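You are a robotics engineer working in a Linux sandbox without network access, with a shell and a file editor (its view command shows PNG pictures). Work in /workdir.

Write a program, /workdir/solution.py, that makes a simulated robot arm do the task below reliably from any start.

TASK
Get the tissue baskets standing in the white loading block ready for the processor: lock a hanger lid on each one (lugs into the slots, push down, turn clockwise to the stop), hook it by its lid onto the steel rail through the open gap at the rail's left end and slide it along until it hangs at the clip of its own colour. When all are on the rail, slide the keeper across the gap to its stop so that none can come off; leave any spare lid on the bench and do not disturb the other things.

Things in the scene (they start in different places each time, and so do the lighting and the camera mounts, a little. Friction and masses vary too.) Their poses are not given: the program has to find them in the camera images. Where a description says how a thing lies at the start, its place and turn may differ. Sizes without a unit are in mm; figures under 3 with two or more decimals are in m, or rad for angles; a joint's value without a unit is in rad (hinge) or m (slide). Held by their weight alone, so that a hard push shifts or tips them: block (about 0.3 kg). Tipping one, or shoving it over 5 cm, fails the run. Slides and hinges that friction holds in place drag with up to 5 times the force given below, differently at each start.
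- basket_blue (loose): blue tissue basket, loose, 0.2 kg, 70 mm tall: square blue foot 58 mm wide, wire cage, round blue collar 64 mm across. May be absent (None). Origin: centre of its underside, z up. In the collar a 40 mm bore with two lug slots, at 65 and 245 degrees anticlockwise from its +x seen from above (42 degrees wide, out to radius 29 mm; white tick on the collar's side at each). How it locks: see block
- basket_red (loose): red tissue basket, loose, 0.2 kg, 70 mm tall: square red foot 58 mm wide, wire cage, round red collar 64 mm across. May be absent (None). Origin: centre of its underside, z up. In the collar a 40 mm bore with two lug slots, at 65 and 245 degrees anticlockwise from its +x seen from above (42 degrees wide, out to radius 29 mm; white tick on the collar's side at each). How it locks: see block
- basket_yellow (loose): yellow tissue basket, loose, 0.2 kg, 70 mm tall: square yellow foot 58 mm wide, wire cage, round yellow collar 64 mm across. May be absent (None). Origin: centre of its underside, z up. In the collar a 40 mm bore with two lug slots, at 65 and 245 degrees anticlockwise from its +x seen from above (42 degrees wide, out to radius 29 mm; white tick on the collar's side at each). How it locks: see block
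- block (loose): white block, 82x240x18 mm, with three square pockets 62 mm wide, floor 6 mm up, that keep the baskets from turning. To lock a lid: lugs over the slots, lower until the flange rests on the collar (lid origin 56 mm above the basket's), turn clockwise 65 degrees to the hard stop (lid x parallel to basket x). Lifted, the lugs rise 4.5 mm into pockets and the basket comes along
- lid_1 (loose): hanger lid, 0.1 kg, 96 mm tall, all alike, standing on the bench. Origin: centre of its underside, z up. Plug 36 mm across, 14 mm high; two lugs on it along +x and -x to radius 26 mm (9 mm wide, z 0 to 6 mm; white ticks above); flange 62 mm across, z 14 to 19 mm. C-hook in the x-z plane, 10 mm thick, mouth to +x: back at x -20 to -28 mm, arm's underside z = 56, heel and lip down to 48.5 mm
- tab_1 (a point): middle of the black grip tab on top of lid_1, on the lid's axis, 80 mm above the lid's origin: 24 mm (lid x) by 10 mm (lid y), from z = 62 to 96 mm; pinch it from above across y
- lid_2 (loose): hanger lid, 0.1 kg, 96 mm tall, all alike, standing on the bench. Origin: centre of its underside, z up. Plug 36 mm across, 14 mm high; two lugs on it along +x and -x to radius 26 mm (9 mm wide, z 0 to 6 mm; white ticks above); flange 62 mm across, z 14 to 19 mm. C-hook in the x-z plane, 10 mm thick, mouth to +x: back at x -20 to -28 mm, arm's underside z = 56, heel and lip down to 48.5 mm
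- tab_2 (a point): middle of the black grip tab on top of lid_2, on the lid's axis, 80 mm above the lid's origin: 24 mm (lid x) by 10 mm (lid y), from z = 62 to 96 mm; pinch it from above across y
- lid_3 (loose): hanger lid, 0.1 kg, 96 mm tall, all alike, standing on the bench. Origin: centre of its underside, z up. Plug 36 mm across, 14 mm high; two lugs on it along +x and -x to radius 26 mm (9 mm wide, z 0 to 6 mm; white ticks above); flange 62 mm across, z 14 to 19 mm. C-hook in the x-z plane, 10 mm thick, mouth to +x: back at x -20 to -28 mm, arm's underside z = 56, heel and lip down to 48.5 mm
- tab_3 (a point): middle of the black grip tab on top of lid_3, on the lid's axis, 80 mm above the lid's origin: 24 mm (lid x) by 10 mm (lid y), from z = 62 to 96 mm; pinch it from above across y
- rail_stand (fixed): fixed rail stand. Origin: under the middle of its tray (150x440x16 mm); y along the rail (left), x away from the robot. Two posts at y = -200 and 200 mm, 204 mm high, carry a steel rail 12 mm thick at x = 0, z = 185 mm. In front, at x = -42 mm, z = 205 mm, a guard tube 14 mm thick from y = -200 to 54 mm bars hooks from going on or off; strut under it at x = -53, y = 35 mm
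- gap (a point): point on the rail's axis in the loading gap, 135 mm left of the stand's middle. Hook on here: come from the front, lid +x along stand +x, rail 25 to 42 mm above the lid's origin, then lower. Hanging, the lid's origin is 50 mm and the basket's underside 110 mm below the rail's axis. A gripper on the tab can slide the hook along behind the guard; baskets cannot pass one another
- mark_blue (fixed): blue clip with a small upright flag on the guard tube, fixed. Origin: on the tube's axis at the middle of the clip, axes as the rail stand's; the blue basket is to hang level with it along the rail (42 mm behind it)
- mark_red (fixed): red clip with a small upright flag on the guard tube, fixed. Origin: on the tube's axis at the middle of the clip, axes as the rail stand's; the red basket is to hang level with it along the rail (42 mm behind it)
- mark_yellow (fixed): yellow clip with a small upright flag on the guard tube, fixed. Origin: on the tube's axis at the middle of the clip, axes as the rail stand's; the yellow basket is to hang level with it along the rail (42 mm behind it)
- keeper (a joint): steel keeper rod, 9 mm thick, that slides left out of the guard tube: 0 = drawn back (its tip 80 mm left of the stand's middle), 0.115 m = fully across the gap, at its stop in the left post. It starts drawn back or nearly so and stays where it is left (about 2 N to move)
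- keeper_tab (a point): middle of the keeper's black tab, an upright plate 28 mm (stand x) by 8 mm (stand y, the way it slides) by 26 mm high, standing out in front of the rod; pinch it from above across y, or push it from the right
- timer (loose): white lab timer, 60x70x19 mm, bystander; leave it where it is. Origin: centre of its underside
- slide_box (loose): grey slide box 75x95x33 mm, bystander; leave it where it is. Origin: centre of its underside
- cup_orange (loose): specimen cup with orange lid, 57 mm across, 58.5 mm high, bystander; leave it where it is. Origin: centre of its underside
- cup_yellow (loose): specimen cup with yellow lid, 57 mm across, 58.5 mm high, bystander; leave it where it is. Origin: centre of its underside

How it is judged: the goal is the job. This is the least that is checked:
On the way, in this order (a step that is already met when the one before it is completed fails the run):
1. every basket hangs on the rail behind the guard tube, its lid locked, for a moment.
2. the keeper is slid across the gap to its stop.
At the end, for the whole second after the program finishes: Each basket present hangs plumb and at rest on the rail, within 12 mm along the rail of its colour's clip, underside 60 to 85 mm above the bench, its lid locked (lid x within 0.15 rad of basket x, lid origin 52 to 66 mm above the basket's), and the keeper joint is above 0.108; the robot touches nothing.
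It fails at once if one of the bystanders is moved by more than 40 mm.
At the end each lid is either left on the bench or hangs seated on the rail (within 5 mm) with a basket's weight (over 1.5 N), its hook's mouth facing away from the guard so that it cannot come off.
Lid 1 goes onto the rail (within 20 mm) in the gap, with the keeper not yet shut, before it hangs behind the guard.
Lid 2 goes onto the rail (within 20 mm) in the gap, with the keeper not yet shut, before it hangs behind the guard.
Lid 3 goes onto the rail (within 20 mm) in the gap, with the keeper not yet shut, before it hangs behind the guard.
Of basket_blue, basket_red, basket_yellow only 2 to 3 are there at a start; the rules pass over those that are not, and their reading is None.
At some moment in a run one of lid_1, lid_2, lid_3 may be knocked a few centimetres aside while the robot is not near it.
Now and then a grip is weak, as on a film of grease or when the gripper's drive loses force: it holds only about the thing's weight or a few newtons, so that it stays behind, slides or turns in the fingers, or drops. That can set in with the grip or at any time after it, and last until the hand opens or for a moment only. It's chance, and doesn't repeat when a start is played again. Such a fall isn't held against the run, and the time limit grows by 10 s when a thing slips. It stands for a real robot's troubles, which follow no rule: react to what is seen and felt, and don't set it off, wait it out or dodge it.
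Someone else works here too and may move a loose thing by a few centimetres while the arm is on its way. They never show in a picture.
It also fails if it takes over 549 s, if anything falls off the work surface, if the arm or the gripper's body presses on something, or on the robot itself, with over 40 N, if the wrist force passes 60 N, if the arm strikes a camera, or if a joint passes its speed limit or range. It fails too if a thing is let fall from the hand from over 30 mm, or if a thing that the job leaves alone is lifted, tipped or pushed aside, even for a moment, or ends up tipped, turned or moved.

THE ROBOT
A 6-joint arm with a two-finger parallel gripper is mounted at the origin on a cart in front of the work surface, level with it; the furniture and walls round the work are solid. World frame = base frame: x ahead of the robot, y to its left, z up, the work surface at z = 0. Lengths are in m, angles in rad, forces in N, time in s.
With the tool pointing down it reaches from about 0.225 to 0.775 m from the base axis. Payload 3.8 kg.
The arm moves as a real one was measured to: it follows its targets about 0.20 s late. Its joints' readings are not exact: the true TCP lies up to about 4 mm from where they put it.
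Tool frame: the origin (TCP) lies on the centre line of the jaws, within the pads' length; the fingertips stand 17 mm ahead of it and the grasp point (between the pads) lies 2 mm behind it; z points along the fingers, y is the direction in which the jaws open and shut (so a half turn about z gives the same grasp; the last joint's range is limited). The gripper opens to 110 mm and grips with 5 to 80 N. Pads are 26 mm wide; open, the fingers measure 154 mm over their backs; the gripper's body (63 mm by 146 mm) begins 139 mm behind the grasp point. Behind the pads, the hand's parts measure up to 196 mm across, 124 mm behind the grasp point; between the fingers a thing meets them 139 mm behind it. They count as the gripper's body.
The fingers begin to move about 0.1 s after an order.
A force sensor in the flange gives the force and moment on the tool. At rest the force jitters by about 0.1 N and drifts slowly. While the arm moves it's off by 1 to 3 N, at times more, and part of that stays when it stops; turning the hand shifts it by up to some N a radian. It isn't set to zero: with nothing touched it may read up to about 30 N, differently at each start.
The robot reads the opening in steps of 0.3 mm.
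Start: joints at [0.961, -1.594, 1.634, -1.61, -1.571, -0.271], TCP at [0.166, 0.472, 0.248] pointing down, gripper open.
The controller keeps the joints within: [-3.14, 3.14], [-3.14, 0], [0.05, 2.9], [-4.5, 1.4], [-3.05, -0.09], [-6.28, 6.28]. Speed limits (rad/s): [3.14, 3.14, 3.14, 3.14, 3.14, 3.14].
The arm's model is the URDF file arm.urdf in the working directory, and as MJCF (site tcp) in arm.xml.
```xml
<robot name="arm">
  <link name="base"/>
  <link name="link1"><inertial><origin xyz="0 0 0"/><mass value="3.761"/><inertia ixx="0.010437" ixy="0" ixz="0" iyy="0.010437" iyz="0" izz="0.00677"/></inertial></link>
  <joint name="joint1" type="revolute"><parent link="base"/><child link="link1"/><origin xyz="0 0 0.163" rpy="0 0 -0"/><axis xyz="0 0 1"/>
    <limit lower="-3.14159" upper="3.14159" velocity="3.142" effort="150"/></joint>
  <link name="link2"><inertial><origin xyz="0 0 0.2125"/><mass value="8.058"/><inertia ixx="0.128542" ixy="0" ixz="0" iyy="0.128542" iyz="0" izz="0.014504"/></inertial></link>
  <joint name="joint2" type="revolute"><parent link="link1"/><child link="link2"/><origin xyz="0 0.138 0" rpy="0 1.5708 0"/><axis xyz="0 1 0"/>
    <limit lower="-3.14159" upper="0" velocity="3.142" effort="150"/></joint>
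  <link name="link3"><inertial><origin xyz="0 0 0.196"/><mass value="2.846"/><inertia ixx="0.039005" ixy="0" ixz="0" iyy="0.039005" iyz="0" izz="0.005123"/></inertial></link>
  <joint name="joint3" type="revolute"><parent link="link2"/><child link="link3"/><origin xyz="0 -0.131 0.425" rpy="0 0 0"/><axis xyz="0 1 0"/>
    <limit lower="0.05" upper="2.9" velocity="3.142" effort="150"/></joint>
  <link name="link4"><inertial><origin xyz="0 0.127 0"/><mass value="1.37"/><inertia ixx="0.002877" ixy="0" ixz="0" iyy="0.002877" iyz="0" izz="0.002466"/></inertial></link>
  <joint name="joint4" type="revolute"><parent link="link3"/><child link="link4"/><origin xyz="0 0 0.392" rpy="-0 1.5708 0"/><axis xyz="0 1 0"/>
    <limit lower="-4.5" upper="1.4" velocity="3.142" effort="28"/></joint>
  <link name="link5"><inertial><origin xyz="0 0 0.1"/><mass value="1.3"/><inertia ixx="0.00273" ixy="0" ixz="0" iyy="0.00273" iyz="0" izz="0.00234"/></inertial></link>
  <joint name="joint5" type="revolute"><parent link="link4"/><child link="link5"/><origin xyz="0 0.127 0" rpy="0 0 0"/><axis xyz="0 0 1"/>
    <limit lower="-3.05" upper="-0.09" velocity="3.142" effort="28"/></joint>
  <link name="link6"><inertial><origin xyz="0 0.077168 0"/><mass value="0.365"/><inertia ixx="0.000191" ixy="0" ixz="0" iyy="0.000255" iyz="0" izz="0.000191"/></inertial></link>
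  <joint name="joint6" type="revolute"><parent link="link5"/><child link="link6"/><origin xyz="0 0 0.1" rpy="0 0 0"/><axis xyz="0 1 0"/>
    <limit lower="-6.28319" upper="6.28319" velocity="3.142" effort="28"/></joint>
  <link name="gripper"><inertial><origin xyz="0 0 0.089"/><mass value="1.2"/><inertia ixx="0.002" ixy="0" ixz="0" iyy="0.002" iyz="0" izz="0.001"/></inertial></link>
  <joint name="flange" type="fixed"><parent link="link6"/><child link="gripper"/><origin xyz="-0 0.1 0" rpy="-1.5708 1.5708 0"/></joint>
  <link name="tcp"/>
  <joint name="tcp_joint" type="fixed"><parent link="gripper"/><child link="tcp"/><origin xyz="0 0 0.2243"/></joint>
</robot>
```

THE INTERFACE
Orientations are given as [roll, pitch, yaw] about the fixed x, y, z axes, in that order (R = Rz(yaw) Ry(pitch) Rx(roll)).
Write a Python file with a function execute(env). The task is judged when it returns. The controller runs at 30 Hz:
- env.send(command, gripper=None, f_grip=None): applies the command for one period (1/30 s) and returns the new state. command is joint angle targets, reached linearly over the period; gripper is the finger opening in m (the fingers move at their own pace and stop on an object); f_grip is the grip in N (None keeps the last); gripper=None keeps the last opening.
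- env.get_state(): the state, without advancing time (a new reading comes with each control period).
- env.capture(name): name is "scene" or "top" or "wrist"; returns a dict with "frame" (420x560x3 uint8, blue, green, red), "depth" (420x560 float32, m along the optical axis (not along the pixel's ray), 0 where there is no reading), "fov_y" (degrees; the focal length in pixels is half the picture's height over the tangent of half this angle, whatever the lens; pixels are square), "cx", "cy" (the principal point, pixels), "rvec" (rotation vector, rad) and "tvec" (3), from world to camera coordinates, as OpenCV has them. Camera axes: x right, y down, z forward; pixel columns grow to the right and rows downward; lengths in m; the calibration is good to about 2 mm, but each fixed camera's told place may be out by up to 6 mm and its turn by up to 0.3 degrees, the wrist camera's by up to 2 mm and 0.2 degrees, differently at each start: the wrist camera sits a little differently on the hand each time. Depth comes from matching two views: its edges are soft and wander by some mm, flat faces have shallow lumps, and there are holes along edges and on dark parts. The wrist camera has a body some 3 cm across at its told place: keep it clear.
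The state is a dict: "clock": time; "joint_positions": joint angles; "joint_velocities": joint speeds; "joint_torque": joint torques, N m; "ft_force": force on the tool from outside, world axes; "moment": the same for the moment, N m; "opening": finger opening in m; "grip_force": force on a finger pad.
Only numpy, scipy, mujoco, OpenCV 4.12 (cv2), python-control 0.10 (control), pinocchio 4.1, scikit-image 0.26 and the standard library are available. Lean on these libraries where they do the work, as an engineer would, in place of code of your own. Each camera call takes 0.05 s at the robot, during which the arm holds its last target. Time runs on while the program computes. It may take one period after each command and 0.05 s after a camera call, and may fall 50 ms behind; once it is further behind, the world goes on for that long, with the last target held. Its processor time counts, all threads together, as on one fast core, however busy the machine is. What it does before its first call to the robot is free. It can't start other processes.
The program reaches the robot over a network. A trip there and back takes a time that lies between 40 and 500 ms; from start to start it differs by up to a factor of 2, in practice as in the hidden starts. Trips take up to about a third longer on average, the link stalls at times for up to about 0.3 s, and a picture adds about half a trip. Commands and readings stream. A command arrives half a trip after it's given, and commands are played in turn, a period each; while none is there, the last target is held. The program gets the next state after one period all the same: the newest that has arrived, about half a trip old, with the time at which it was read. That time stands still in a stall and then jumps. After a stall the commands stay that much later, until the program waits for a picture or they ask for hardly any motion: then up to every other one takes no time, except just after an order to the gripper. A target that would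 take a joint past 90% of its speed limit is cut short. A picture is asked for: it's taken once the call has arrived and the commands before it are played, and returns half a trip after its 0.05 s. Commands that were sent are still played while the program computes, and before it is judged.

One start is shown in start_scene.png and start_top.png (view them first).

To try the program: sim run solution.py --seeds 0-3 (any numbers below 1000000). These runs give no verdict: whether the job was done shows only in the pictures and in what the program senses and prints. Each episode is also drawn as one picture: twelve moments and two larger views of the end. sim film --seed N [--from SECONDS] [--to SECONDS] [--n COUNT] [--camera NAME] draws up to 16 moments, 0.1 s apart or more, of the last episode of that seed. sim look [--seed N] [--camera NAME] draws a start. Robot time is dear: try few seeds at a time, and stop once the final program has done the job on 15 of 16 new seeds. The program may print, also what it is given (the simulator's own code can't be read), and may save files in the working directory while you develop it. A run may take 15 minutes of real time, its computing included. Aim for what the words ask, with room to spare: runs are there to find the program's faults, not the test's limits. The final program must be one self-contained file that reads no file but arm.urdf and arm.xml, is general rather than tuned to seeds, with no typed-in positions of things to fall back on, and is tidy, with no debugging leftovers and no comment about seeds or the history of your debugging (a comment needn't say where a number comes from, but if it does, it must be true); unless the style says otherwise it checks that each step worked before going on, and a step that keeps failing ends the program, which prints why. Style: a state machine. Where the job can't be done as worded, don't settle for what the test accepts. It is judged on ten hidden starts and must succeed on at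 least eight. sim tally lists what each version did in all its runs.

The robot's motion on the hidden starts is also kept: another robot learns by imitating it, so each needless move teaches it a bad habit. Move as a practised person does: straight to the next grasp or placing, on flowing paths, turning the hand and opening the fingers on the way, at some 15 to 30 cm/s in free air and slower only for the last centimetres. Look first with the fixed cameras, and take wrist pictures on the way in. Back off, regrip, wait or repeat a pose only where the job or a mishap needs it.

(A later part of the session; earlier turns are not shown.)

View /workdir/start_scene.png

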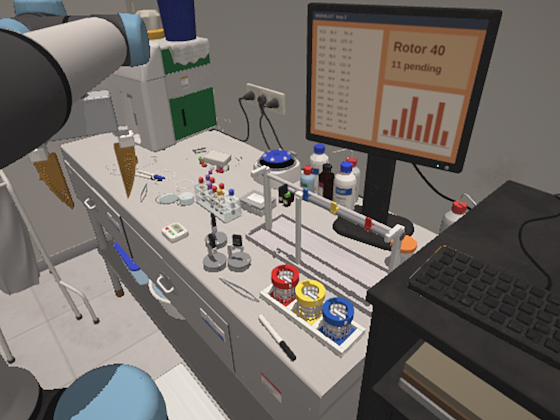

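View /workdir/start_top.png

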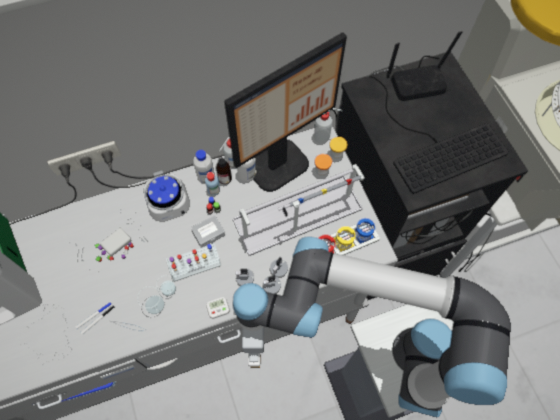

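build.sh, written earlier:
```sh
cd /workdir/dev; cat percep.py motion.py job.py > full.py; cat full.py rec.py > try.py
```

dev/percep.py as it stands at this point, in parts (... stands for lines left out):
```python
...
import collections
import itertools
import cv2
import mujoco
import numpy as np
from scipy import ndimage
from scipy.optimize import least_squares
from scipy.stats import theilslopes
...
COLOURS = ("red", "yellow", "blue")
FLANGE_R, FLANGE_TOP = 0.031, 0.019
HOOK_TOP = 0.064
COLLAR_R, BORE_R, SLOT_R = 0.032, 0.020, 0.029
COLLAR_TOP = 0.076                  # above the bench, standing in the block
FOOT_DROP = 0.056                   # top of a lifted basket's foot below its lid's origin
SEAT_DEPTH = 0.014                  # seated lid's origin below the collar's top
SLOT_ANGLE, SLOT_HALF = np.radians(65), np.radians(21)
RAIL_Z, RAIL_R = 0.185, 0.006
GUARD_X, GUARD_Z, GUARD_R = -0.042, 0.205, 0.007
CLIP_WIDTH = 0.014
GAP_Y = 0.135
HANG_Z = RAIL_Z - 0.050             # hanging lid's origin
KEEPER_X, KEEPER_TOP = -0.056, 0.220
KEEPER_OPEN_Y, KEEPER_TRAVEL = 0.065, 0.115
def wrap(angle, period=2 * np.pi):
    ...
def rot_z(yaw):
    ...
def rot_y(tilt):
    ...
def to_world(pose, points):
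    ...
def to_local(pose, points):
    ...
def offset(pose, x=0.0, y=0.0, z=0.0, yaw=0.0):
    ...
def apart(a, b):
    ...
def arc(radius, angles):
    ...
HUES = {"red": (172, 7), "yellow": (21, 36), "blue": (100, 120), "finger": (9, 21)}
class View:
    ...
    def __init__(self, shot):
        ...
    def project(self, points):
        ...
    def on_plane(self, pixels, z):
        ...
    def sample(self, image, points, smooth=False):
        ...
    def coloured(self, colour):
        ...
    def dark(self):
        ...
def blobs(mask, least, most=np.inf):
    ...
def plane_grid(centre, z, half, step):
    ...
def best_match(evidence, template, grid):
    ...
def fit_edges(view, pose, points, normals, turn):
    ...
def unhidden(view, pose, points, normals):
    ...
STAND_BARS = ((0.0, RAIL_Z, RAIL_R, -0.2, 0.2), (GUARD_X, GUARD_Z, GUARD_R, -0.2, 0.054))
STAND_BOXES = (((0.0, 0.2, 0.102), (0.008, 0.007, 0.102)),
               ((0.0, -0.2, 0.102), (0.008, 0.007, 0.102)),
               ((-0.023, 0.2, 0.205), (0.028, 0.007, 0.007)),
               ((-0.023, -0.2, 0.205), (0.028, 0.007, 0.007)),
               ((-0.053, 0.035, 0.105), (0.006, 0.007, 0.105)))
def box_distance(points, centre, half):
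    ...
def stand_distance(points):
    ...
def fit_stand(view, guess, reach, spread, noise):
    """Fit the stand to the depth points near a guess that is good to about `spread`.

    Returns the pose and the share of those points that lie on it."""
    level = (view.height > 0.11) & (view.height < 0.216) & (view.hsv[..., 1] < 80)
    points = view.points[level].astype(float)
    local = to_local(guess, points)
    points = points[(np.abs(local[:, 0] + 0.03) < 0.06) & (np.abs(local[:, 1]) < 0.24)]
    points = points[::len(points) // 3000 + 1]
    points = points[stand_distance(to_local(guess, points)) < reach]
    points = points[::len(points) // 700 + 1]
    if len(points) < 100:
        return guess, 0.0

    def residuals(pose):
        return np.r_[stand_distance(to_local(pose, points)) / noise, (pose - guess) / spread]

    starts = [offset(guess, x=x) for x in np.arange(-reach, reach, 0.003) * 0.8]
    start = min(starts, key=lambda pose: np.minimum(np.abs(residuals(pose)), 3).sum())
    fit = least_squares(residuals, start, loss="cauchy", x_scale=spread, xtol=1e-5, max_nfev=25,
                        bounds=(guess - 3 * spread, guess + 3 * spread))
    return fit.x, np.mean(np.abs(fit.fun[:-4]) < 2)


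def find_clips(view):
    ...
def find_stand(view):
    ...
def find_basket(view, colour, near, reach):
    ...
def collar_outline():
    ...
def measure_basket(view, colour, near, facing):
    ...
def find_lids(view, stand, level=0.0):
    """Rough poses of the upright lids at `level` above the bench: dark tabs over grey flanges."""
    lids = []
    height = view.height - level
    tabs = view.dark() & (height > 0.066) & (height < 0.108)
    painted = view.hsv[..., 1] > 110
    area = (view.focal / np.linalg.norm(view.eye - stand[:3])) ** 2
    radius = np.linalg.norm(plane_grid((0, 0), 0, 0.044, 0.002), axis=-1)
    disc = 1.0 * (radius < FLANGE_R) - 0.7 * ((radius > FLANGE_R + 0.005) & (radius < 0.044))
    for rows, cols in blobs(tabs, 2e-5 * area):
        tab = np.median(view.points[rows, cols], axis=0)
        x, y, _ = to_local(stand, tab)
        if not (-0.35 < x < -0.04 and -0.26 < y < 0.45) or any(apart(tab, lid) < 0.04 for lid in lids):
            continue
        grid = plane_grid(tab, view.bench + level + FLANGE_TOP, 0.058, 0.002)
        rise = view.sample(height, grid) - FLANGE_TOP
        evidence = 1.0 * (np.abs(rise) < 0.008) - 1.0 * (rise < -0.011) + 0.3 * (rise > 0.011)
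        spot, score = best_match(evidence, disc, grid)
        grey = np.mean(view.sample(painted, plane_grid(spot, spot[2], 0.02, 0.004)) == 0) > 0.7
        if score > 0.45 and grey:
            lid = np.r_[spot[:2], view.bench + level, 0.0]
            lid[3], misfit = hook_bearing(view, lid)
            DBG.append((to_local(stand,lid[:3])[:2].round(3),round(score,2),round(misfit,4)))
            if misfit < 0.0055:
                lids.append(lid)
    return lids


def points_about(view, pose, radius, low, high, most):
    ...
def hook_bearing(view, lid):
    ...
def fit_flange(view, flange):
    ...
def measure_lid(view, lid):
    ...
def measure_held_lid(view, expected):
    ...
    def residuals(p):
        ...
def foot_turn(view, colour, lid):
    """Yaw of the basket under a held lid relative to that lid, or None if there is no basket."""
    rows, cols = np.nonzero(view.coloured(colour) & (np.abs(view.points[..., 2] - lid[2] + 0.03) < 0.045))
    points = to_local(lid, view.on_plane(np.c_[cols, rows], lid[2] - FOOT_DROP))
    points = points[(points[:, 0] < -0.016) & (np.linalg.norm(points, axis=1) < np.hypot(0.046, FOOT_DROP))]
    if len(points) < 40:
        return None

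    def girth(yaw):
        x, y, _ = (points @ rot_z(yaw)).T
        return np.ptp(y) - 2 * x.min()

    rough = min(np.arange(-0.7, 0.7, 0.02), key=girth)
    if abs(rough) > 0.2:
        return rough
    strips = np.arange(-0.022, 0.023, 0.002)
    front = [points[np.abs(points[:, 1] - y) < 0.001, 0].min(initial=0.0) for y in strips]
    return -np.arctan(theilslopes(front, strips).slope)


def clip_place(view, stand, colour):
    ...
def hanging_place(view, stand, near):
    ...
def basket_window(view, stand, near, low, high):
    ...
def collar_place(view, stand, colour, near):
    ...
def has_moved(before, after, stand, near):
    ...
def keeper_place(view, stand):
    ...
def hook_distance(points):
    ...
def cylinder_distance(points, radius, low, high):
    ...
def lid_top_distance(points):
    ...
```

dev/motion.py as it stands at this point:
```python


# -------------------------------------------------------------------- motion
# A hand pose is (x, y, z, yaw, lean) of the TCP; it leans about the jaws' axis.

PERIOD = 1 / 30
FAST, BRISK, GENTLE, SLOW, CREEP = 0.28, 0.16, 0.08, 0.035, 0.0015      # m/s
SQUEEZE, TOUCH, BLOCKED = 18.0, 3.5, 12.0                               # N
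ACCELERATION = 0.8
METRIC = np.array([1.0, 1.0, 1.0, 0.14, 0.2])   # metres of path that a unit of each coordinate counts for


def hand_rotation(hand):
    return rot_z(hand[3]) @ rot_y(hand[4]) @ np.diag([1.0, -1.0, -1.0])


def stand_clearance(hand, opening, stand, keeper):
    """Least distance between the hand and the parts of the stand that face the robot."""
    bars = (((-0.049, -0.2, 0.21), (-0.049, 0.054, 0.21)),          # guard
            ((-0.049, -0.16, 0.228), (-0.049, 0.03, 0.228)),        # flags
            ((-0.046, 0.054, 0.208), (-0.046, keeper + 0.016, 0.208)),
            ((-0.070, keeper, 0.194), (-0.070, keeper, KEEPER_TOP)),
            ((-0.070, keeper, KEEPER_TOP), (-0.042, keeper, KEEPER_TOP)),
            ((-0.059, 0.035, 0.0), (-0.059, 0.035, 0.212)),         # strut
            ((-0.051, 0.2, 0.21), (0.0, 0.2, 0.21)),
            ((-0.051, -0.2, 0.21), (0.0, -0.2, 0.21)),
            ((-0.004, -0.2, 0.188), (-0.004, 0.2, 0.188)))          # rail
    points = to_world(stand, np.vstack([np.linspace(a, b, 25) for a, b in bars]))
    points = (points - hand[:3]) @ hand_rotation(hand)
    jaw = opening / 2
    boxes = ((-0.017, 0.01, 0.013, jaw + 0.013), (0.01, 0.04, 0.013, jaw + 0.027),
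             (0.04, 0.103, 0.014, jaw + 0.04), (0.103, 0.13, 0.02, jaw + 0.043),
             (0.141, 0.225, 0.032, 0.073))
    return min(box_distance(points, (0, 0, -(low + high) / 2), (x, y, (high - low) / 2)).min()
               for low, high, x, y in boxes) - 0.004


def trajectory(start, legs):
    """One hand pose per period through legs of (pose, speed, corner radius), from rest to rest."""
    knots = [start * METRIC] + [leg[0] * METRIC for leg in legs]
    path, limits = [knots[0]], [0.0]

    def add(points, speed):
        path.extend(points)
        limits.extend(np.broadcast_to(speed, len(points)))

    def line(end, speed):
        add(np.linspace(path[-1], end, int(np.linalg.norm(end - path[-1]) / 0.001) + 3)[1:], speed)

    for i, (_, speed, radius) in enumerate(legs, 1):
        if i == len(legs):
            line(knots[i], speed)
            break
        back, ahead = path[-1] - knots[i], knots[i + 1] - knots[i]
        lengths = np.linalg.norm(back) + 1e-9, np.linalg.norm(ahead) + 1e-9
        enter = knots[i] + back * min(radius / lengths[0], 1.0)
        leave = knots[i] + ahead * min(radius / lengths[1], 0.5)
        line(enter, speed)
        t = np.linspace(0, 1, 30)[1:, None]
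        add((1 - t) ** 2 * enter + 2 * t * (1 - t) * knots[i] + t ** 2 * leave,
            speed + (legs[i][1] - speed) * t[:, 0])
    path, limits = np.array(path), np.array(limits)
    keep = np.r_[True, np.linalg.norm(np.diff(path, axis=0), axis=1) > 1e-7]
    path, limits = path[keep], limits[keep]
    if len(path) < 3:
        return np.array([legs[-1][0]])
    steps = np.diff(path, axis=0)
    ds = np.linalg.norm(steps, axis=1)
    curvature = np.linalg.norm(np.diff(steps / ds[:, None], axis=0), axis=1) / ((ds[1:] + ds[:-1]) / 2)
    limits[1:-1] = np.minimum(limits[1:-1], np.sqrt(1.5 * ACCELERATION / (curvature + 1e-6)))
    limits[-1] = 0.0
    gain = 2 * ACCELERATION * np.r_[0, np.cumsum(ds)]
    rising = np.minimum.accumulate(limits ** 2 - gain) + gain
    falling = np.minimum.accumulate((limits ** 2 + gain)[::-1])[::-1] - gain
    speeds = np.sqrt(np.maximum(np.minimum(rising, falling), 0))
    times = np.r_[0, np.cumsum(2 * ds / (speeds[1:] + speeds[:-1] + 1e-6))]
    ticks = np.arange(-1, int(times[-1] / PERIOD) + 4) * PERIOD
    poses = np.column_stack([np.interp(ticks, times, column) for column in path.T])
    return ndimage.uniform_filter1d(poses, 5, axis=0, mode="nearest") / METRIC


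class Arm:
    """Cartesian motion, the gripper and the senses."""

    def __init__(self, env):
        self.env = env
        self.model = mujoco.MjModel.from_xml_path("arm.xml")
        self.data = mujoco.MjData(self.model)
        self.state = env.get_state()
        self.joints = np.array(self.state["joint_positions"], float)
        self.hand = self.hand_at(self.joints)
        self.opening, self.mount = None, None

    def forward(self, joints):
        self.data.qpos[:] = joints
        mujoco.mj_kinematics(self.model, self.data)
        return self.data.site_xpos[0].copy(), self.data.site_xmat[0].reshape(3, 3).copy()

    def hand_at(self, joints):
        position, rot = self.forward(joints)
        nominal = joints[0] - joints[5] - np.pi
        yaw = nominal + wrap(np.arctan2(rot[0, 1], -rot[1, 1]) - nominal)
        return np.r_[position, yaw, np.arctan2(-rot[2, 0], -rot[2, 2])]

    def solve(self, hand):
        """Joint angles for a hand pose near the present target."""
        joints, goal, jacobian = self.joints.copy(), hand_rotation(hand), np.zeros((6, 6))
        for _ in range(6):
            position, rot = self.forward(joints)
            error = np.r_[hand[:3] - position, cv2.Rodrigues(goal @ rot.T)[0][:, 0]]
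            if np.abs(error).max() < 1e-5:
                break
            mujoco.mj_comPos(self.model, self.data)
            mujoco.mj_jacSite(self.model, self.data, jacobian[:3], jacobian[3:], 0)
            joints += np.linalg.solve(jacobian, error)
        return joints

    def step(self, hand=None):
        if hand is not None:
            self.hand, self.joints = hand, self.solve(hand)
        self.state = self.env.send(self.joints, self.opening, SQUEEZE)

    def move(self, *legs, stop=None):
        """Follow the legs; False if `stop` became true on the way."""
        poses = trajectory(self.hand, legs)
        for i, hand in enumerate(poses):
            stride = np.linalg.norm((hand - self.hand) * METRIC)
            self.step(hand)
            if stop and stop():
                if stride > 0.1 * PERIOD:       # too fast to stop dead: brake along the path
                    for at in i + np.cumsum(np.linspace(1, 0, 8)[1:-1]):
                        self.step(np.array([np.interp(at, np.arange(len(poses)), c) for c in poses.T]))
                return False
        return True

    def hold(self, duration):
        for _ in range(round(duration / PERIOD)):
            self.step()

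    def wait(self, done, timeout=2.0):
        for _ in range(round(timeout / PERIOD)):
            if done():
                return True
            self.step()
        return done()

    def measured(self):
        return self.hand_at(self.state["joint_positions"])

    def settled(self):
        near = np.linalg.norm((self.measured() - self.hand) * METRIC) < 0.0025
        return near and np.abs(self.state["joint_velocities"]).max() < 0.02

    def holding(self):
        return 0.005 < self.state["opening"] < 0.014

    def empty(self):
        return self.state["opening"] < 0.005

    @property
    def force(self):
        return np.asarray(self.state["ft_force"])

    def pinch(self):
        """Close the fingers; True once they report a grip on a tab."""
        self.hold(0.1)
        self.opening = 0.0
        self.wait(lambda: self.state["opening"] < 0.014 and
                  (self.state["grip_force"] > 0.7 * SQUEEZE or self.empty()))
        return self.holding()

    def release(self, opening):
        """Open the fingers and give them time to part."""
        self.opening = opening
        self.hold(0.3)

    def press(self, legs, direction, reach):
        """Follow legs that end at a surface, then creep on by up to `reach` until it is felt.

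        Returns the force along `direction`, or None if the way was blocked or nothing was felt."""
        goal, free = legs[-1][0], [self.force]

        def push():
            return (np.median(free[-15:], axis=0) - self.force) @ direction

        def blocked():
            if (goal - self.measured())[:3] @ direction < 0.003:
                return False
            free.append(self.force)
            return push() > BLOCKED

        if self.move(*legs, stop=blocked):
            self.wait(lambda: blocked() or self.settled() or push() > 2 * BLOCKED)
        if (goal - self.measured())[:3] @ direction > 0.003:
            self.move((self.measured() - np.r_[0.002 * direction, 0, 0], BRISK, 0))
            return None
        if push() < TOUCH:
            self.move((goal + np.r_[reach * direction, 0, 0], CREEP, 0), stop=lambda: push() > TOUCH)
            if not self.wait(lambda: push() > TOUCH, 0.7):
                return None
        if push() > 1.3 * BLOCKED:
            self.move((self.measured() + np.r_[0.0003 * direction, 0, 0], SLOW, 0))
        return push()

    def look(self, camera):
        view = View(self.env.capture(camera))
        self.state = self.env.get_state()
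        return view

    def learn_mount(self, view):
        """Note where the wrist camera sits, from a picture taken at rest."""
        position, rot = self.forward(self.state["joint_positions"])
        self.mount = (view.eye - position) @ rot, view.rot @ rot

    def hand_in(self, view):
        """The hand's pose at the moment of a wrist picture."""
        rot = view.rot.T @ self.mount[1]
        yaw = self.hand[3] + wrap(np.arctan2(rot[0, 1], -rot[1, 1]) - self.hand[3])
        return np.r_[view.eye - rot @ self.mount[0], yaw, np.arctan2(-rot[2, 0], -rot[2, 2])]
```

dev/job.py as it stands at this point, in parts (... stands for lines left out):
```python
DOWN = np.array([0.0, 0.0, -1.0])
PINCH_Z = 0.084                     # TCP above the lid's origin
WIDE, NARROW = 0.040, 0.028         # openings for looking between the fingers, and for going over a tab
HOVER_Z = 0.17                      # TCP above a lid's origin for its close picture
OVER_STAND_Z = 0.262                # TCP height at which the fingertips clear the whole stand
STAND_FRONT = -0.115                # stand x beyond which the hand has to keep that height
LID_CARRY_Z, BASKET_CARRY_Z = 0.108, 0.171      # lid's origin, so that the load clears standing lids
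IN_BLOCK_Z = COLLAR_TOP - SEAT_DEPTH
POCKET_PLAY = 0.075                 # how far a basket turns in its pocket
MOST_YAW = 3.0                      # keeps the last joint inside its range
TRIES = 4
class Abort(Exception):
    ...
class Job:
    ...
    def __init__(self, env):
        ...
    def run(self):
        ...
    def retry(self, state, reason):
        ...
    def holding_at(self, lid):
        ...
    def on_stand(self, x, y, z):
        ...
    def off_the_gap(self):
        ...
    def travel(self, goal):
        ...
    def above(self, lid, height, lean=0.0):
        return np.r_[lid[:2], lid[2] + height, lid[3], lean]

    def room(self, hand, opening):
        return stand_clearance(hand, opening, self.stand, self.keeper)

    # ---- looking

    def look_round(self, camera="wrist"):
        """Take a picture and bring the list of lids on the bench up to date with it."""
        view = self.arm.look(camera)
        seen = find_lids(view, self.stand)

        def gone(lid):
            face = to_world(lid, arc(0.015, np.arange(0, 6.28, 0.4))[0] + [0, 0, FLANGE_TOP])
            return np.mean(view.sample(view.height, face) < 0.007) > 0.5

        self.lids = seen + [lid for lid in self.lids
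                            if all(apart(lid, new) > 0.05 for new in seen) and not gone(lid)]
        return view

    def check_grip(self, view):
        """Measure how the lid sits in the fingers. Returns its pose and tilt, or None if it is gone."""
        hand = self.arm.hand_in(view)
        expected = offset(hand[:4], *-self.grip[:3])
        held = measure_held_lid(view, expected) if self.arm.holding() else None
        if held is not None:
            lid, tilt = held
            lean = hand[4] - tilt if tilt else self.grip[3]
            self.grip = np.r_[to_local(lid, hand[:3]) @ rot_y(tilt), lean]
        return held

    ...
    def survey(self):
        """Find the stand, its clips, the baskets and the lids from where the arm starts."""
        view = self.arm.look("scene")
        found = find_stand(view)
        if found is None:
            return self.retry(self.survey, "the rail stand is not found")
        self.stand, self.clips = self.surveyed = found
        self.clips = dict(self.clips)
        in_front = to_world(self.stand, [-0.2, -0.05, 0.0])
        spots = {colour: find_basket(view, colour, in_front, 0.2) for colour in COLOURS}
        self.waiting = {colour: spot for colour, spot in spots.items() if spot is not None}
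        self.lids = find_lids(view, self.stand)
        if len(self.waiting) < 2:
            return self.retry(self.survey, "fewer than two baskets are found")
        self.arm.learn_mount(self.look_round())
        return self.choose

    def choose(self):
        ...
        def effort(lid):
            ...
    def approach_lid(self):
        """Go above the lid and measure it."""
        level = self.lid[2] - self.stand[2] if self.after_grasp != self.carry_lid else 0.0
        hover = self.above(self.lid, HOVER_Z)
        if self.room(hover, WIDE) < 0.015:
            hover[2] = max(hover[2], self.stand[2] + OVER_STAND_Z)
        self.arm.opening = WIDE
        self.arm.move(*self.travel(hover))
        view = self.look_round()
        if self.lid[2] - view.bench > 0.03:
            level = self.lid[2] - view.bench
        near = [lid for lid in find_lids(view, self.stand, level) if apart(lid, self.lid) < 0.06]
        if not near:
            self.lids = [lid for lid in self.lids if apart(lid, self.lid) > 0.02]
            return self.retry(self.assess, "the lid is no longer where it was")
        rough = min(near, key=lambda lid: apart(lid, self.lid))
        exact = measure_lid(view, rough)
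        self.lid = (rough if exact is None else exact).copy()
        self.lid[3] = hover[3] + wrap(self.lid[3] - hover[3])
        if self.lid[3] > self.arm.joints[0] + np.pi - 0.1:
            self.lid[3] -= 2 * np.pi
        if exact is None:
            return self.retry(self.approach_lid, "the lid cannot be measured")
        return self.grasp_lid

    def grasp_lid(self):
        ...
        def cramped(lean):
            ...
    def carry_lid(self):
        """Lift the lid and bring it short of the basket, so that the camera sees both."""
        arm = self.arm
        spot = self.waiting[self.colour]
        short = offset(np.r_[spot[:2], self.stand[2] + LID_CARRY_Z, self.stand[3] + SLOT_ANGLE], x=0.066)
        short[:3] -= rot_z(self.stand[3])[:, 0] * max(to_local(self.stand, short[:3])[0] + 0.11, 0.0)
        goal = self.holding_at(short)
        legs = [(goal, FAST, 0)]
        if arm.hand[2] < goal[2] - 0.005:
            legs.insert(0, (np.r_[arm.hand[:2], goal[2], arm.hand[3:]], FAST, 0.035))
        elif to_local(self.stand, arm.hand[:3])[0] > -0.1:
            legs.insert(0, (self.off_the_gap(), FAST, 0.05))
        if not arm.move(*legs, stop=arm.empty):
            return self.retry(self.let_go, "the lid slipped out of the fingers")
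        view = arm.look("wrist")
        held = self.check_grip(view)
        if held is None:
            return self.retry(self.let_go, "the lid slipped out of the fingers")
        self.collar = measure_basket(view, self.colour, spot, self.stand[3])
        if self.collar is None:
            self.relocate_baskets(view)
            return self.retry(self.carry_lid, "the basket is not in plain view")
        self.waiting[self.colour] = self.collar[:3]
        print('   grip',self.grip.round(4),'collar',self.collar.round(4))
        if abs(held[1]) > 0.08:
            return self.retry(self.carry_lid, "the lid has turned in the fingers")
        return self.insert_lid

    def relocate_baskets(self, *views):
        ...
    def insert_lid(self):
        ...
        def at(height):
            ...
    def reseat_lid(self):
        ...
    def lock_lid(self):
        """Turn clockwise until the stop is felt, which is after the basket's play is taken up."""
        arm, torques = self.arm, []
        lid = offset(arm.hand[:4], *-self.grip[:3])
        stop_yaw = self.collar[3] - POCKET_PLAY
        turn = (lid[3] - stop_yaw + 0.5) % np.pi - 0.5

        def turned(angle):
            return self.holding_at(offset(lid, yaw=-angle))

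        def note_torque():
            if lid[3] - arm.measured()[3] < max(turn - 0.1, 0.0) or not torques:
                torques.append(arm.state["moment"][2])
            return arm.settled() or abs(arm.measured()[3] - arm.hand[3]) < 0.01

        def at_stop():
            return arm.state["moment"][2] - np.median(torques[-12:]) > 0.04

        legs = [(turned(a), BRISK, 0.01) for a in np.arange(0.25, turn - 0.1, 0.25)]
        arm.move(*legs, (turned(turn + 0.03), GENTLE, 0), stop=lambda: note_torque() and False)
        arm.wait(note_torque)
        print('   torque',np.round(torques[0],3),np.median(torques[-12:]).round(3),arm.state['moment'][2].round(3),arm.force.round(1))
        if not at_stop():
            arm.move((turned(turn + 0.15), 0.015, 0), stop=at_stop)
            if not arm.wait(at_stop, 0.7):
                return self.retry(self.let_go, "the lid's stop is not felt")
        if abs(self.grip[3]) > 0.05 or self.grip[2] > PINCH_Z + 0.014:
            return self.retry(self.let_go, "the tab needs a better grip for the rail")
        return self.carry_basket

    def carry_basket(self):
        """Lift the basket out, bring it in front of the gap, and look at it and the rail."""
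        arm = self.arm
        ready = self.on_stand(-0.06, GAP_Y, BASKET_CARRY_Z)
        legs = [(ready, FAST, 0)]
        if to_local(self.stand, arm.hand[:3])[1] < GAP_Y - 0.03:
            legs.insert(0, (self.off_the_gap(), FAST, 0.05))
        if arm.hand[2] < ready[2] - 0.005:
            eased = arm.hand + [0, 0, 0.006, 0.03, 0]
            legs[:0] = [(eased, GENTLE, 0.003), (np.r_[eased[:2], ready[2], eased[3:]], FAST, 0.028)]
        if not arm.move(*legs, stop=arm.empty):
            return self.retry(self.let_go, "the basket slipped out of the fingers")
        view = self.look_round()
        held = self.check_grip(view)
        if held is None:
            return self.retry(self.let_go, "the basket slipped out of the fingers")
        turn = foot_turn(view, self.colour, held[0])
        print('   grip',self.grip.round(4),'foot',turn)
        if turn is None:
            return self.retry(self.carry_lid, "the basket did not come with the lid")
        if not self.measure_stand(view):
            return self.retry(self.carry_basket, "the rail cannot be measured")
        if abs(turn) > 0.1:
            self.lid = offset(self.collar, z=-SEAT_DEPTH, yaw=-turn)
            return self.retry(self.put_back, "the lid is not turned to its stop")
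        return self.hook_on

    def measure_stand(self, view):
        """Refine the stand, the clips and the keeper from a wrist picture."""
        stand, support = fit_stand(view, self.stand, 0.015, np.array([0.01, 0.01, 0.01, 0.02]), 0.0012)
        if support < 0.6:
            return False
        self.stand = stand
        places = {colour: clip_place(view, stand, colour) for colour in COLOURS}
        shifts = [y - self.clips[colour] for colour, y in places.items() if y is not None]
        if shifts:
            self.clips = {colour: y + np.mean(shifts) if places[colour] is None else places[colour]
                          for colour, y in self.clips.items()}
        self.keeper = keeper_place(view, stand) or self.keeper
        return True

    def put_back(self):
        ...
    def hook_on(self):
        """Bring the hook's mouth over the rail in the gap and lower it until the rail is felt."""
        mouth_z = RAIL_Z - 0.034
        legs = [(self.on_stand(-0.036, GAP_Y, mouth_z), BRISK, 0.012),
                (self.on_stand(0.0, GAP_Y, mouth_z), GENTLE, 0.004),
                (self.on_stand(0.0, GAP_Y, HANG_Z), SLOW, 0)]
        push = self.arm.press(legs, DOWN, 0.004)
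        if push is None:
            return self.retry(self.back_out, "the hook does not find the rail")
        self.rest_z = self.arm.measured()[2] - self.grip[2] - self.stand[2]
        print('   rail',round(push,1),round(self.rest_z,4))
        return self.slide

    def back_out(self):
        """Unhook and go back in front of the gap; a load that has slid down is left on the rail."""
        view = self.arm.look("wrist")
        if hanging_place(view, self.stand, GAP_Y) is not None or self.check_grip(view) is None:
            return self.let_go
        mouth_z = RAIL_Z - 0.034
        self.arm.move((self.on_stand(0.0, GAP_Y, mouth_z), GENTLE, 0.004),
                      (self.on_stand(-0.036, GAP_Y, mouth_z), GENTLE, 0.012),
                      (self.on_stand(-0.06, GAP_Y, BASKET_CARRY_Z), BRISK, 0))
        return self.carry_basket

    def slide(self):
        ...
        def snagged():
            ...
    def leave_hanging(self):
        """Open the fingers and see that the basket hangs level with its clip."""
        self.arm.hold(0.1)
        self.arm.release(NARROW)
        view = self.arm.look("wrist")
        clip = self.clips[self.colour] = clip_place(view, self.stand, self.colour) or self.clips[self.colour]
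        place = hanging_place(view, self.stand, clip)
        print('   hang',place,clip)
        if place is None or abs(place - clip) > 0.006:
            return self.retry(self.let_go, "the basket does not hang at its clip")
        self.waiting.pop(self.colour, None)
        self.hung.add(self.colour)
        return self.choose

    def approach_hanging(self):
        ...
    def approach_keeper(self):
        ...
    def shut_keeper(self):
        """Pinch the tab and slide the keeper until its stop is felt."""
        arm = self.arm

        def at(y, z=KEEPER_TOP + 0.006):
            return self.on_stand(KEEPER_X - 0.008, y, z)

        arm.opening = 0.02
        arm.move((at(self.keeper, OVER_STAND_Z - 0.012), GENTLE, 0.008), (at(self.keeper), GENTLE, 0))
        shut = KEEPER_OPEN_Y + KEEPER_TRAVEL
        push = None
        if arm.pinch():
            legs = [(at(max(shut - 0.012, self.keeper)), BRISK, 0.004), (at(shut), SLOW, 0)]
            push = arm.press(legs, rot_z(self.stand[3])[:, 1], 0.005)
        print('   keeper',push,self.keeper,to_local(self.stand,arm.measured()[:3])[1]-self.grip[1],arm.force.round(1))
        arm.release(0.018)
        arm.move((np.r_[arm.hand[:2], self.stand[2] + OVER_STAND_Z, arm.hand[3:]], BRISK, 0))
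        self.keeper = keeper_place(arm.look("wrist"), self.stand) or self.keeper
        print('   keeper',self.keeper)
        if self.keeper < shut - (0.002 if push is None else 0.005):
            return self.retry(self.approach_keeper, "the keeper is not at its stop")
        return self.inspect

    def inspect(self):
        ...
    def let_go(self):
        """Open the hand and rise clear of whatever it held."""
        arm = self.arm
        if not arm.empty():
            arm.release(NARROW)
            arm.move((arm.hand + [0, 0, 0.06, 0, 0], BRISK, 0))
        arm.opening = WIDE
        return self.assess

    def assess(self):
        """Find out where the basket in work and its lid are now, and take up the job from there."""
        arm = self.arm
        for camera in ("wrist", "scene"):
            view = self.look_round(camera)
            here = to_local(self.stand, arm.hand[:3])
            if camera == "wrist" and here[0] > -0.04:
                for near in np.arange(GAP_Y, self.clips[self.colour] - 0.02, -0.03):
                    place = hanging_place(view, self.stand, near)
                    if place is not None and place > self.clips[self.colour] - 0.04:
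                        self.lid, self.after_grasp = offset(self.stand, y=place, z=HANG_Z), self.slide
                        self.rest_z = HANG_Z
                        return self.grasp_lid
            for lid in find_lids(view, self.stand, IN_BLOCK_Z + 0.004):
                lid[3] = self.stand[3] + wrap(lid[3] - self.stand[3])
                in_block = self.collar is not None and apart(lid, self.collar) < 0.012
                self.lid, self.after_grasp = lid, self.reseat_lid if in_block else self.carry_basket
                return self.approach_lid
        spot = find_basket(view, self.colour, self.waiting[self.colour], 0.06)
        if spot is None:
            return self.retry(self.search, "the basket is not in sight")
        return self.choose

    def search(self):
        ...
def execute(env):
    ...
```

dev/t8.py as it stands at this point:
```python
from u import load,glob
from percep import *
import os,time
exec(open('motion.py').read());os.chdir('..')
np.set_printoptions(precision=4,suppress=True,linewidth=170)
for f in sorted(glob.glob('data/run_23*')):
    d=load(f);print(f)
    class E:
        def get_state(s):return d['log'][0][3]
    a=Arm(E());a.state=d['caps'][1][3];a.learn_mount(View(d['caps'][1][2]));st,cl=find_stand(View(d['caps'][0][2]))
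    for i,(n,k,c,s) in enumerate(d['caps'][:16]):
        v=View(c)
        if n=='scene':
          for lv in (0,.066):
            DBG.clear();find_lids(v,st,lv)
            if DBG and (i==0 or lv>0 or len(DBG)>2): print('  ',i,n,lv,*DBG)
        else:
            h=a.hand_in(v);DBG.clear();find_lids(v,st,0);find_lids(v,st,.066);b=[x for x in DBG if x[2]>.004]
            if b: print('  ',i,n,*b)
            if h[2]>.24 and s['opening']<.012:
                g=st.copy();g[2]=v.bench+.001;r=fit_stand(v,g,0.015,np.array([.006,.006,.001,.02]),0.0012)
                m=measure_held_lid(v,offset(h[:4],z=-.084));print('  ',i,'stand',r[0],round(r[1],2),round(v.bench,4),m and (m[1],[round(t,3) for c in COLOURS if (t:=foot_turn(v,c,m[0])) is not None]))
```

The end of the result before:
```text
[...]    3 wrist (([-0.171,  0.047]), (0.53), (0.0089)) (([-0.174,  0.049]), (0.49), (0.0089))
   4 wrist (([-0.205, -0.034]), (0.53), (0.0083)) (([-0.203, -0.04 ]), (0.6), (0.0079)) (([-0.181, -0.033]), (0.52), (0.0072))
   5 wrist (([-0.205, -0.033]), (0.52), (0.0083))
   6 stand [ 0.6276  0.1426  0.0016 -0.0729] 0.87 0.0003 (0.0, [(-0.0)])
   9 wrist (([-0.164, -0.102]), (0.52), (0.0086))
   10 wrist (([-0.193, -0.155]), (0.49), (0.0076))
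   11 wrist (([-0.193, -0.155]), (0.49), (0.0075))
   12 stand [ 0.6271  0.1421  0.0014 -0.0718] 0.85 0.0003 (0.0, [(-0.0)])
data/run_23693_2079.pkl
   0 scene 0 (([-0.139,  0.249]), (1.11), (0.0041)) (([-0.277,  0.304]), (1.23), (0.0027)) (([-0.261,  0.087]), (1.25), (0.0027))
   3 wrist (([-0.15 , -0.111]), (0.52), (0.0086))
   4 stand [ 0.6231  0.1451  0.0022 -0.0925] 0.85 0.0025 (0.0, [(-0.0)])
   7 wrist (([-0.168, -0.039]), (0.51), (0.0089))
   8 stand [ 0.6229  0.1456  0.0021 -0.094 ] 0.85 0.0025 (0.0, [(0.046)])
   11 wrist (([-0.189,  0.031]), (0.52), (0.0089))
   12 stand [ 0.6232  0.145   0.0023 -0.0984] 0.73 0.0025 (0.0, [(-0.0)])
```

```bash
cd /workdir/dev; python - <<'E'
s=open('percep.py').read()
s=s.replace("            DBG.append((to_local(stand,lid[:3])[:2].round(3),round(score,2),round(misfit,4)))\n","").replace("\nDBG=[]\n","\n\n").replace("misfit < 0.0055","misfit < 0.0058")
s=s.replace("np.nonzero(view.coloured(colour) & (np.abs(view.points[..., 2] - lid[2] + 0.03) < 0.045))","np.nonzero(view.coloured(colour))")
s=s.replace('''    local = to_local(guess, points)
    points = points[(np.abs(local[:, 0] + 0.03) < 0.06) & (np.abs(local[:, 1]) < 0.24)]
''','''    x, y, z = to_local(guess, points).T
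    hanging = (x > -0.04) & (np.abs(y) < 0.18) & (z < 0.172)
    points = points[(np.abs(x + 0.03) < 0.06) & (np.abs(y) < 0.24) & ~hanging]
''')
open('percep.py','w').write(s)

s=open('motion.py').read()
s=s.replace("def press(self, legs, direction, reach):","def press(self, legs, direction, reach, drag=0.0):").replace("            return push() > BLOCKED\n","            return push() > BLOCKED + drag\n")
s=s.replace("        Returns the force along `direction`, or None if the way was blocked or nothing was felt.","        False if the way was blocked (by more than its usual `drag`) or nothing was felt.")
a=s.index("        if (goal - self.measured())[:3] @ direction > 0.003:");b=s.index("    def look(")
s=s[:a]+s[a:b].replace("return None","return False").replace("return push()\n","return True\n")+s[b:]
open('motion.py','w').write(s)

s=open('job.py').read()
import re
s=re.sub(r"if self\.arm\.press\((.*)\) is None:",r"if not self.arm.press(\1):",s)
s=s.replace('''        push = self.arm.press(legs, DOWN, 0.004)
        if push is None:''','''        if not self.arm.press(legs, DOWN, 0.003):''').replace("print('   rail',round(push,1),","print('   rail',")
s=s.replace("        push = None\n","        felt = False\n").replace("push = arm.press(legs, rot_z(self.stand[3])[:, 1], 0.005)","felt = arm.press(legs, rot_z(self.stand[3])[:, 1], 0.005, drag=15.0)").replace("keeper',push","keeper',felt").replace("(0.002 if push is None else 0.005)","(0.005 if felt else 0.002)")
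s=s.replace('''        self.stand, self.clips = self.surveyed = found
        self.clips = dict(self.clips)
''','''        self.surveyed = found
        self.stand, self.clips = found[0].copy(), dict(found[1])
''').replace('''        self.lids = find_lids(view, self.stand)
''','''        self.note_lids(view)
''').replace('''        self.arm.learn_mount(self.look_round())
''','''        view = self.arm.look("wrist")
        self.arm.learn_mount(view)
        self.stand[2] = view.bench
        self.note_lids(view)
''')
a=s.index("    def look_round");b=s.index("    def check_grip")
s=s[:a]+'''    def note_lids(self, view):
        """Bring the list of lids on the bench up to date with a picture."""
        seen = [lid for lid in find_lids(view, self.stand)
                if all(apart(lid, basket) > 0.055 for basket in self.waiting.values())]

        def gone(lid):
            face = to_world(lid, arc(0.015, np.arange(0, 6.28, 0.4))[0] + [0, 0, FLANGE_TOP])
            return np.mean(view.sample(view.height, face) < 0.007) > 0.5

        self.lids = seen + [lid for lid in self.lids
                            if all(apart(lid, new) > 0.05 for new in seen) and not gone(lid)]
        return seen

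'''+s[b:]
a=s.index("        level = self.lid[2] - self.stand[2] if");b=s.index("        if not near:")
s=s[:a]+'''        hover = self.above(self.lid, HOVER_Z)
        if self.room(hover, WIDE) < 0.015:
            hover[2] = max(hover[2], self.stand[2] + OVER_STAND_Z)
        self.arm.opening = WIDE
        self.arm.move(*self.travel(hover))
        view = self.arm.look("wrist")
        level = self.lid[2] - view.bench
        seen = self.note_lids(view) if level < 0.03 else find_lids(view, self.stand, level)
        near = [lid for lid in seen if apart(lid, self.lid) < 0.06]
'''+s[b:]
s=s.replace('''        view = self.look_round()
''','''        view = arm.look("wrist")
        self.note_lids(view)
''').replace('''            view = self.look_round(camera)
''','''            view = arm.look(camera)
            self.note_lids(view)
''')
s=s.replace('''        stand, support = fit_stand(view, self.stand, 0.015, np.array([0.01, 0.01, 0.01, 0.02]), 0.0012)
        if support < 0.6:''','''        guess = np.r_[self.stand[:2], view.bench + 0.0005, self.stand[3]]
        stand, support = fit_stand(view, guess, 0.015, np.array([0.006, 0.006, 0.001, 0.02]), 0.0012)
        print('   stand',stand.round(4),round(support,2))
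        if support < 0.65:''')
a=s.index("        arm, torques = self.arm, []");b=s.index("        if abs(self.grip[3]) > 0.05")
s=s[:a]+'''        arm, running = self.arm, []
        lid = offset(arm.hand[:4], *-self.grip[:3])
        turn = (lid[3] - self.collar[3] + POCKET_PLAY + 0.5) % np.pi - 0.5

        def turned(angle):
            return self.holding_at(offset(lid, yaw=-angle))

        def reading():
            return lid[3] - arm.measured()[3], arm.state["moment"][2]

        def note_torque():
            if max(turn - 0.7, 0.1) < reading()[0] < turn - 0.12:
                running.append(reading())

        def at_stop():
            """The sensor's zero shifts as the hand turns, so the torque is judged against its trend."""
            angle, torque = reading()
            return torque - np.polyval(np.polyfit(*np.transpose(running), 1), angle) > 0.03

        legs = [(turned(angle), BRISK, 0.01) for angle in np.arange(0.25, turn - 0.1, 0.25)]
        arm.move(*legs, (turned(turn + 0.035), GENTLE, 0), stop=note_torque)
        arm.wait(lambda: note_torque() or reading()[0] > turn + 0.025)
        if len({angle for angle, _ in running}) > 5 and not arm.wait(at_stop, 0.2):
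            print('   creep turn')
            arm.move((turned(turn + 0.09), SLOW / 2, 0), stop=at_stop)
'''+s[b:]
s=s.replace("arm.hand + [0, 0, 0.06, 0, 0]","arm.hand + [0, 0, HOVER_Z - PINCH_Z, 0, 0]")
open('job.py','w').write(s)
E
sed -i 's/DBG.clear();//g; /if DBG/d; s/;b=\[x for x in DBG.*//; /if b: print/d' t8.py; python t8.py | sed -E 's/np.float(64|32)//g;s/array//g'; sh build.sh; cd ..;  sim run dev/try.py --seeds 4,5,7,10 | sed -E 's/(\.[0-9]{4})[0-9]+(e-16)?/\1\2/g' | grep -v drawn
```

```text
data/run_23121_2025.pkl
data/run_23200_2017.pkl
   4 stand [ 0.6255  0.1602  0.0011 -0.0806] 0.86 0.0002 (0.0, [(-0.0)])
data/run_23234_2019.pkl
   4 stand [ 0.6194  0.175   0.0024 -0.044 ] 0.83 0.0024 (0.0, [(-0.0)])
   6 stand [ 0.62    0.1769  0.0024 -0.0513] 0.84 0.0025 (0.0, [(-0.0)])
   8 stand [ 0.6198  0.1766  0.0023 -0.0499] 0.83 0.0025 (0.0, [(-0.0)])
   10 stand [ 0.6198  0.177   0.0024 -0.0501] 0.83 0.0025 (0.0, [(-0.0)])
data/run_23281_2021.pkl
   4 stand [0.6248 0.1737 0.005  0.06  ] 0.88 0.0042 (0.0, [(-0.0)])
   8 stand [0.625  0.1733 0.005  0.0529] 0.74 0.0043 (0.0, [(-0.0)])
data/run_23425_2053.pkl
   4 stand [0.6085 0.1537 0.0024 0.0448] 0.86 0.0016 (0.0, [(-0.0)])
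   8 stand [0.6084 0.1534 0.0023 0.0399] 0.86 0.0015 (0.0, [(-0.0)])
data/run_23644_2061.pkl
   4 stand [0.6234 0.1502 0.004  0.0391] 0.84 0.0043 (0.0, [(-0.0)])
   8 stand [0.6232 0.1499 0.004  0.0401] 0.86 0.0043 (0.0, [(-0.0)])
   12 stand [0.623  0.1496 0.0038 0.0379] 0.77 0.0042 (0.0, [(-0.0)])
data/run_23656_2069.pkl
   6 stand [ 0.6275  0.1421  0.0016 -0.0726] 0.86 0.0003 (0.0, [(-0.0)])
   12 stand [ 0.6277  0.1444  0.0015 -0.0755] 0.86 0.0003 (0.0, [(-0.0)])
data/run_23693_2079.pkl
   4 stand [ 0.6228  0.1449  0.0021 -0.0916] 0.85 0.0025 (0.0, [(-0.0)])
   8 stand [ 0.623   0.1451  0.0022 -0.0955] 0.85 0.0025 (0.0, [(-0.0)])
   12 stand [ 0.6232  0.1454  0.0024 -0.0958] 0.77 0.0025 (0.0, [(-0.0)])
seed 4: ran (75.84 s, 0.25 s of it while the program computed)
  peaks (forces smoothed over 0.04 s; joint_speed as a share of its limit): {'wrist_N': 16.0, 'joint_speed': 0.65}
  printed:
       grip [-0.0008  0.0005  0.0849  0.    ] collar [0.4293 0.1405 0.0761 0.023 ]
       grip [-0.001   0.0003  0.0851  0.    ] foot -4.2192e-05
       stand [ 0.6259  0.16    0.0013 -0.0878] 0.89
       rail 0.1352
       hang -0.1513 -0.1515
       grip [-0.0002  0.0005  0.0843  0.    ] collar [0.4307 0.0653 0.076  0.0232]
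       grip [-0.0003  0.0006  0.0846  0.    ] foot -3.9744e-05
       stand [ 0.6255  0.1594  0.0012 -0.0832] 0.87
       rail 0.1352
       hang -0.0650 -0.0645
       grip [-0.0004  0.0006  0.0841  0.    ] collar [ 0.4321 -0.0099  0.0763  0.0202]
       grip [-0.0005  0.0006  0.0843  0.    ] foot -5.5043e-05
       stand [ 0.6253  0.1595  0.0011 -0.0819] 0.77
       rail 0.1354
       hang 0.0205 0.0222
       stand [ 0.6251  0.1613  0.0008 -0.0805] 0.74
       keeper True 0.0801 0.1788 [ -4.8 -12.2   5.9]
       keeper 0.1778
       inspect 3 blue -0.0001
       inspect 3 yellow 0.0008
       inspect 3 red -0.0003
    Done: every basket hangs at its clip and the keeper is shut.
    saved data/run_24354_2291.pkl
seed 5: ran (69.76 s, 0.24 s of it while the program computed)
  peaks (forces smoothed over 0.04 s; joint_speed as a share of its limit): {'wrist_N': 13.68, 'joint_speed': 0.65}; upsets: ['lid_3 knocked at 61.9 s']
  printed:
       grip [-0.0004  0.      0.0847  0.    ] collar [0.4393 0.1728 0.078  0.0211]
       grip [-0.0006  0.0001  0.0848  0.    ] foot -0.0254
       stand [ 0.6196  0.175   0.0025 -0.0474] 0.84
       rail 0.1355
       hang -0.1516 -0.1503
       grip [-0.0001  0.0005  0.0846  0.    ] collar [0.4409 0.0976 0.0779 0.0222]
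       grip [-0.0003  0.0003  0.0846  0.    ] foot -5.2182e-05
       stand [ 0.6194  0.1749  0.0023 -0.0457] 0.85
       rail 0.1356
       hang -0.0581 -0.0590
       grip [-0.0003 -0.0001  0.0846  0.    ] collar [0.4412 0.022  0.0778 0.0006]
       grip [-0.0005 -0.0001  0.0846  0.    ] foot -5.1830e-05
       stand [ 0.6195  0.1752  0.0026 -0.044 ] 0.76
       rail 0.1354
       hang 0.0236 0.0247
       stand [ 0.6195  0.1767  0.0022 -0.0469] 0.75
       keeper True 0.0812 0.1787 [ -4.  -18.1   7.2]
       keeper 0.1778
       inspect 11 red 0.0002
       inspect 11 blue 0.0014
       inspect 11 yellow 0.0021
    Done: every basket hangs at its clip and the keeper is shut.
    saved data/run_24350_2293.pkl
seed 7: ran (74.57 s, 0.24 s of it while the program computed)
  peaks (forces smoothed over 0.04 s; joint_speed as a share of its limit): {'wrist_N': 14.43, 'joint_speed': 0.62}; upsets: ['lid_2 knocked at 44.4 s']
  printed:
       grip [-0.0009  0.0012  0.0841  0.    ] collar [ 0.439   0.0399  0.078  -0.1198]
       grip [-0.0006  0.0009  0.0844  0.    ] foot -4.2214e-05
       stand [ 0.6139  0.1776  0.0028 -0.053 ] 0.82
       rail 0.1354
       hang -0.1463 -0.1448
       grip [-0.0006  0.001   0.084   0.    ] collar [ 0.4571  0.1892  0.078  -0.1177]
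       grip [-0.0002  0.0009  0.0842  0.    ] foot -5.3365e-05
       stand [ 0.6142  0.1773  0.0028 -0.0578] 0.86
       rail 0.1355
       hang -0.0653 -0.0658
       grip [-0.0002  0.0013  0.0875  0.    ] collar [ 0.4479  0.1154  0.0781 -0.1281]
       grip [-0.0008  0.001   0.0878  0.    ] foot -5.0835e-05
       stand [ 0.6142  0.1783  0.0029 -0.0571] 0.76
       rail 0.1354
       hang 0.0181 0.0174
       stand [ 0.6135  0.1797  0.0025 -0.0555] 0.76
       keeper True 0.0790 0.1785 [ -4.7 -16.3   6.9]
       keeper 0.1778
       inspect 3 yellow -0.0004
       inspect 3 red -0.0006
       inspect 3 blue -0.0009
    Done: every basket hangs at its clip and the keeper is shut.
    saved data/run_24356_2296.pkl
seed 10: ran (50.73 s, 0.22 s of it while the program computed)
  peaks (forces smoothed over 0.04 s; joint_speed as a share of its limit): {'wrist_N': 14.5, 'joint_speed': 0.58}; upsets: ['lid_2 knocked at 22.2 s']
  printed:
       grip [-0.0004  0.0019  0.0839  0.    ] collar [ 0.4319  0.1427  0.0762 -0.0075]
       grip [-0.0007  0.0019  0.0841  0.    ] foot -6.6384e-05
       stand [ 0.6277  0.1431  0.0017 -0.0721] 0.86
       rail 0.135
       hang -0.1550 -0.1540
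       grip [0.0001 0.0017 0.0841 0.    ] collar [ 0.4293 -0.007   0.0764 -0.0255]
       grip [-0.0002  0.0019  0.0843  0.    ] foot -6.8515e-05
       stand [ 0.6277  0.1436  0.0014 -0.0764] 0.88
       rail 0.1353
       hang -0.0609 -0.0608
       stand [ 0.6268  0.1451  0.0012 -0.0679] 0.77
       keeper True 0.0741 0.1784 [ 0.9 -5.3 12.5]
       keeper 0.1778
       inspect 3 yellow -0.0002
       inspect 3 blue -0.0019
    Done: every basket hangs at its clip and the keeper is shut.
    saved data/run_24229_2297.pkl
4 run
```

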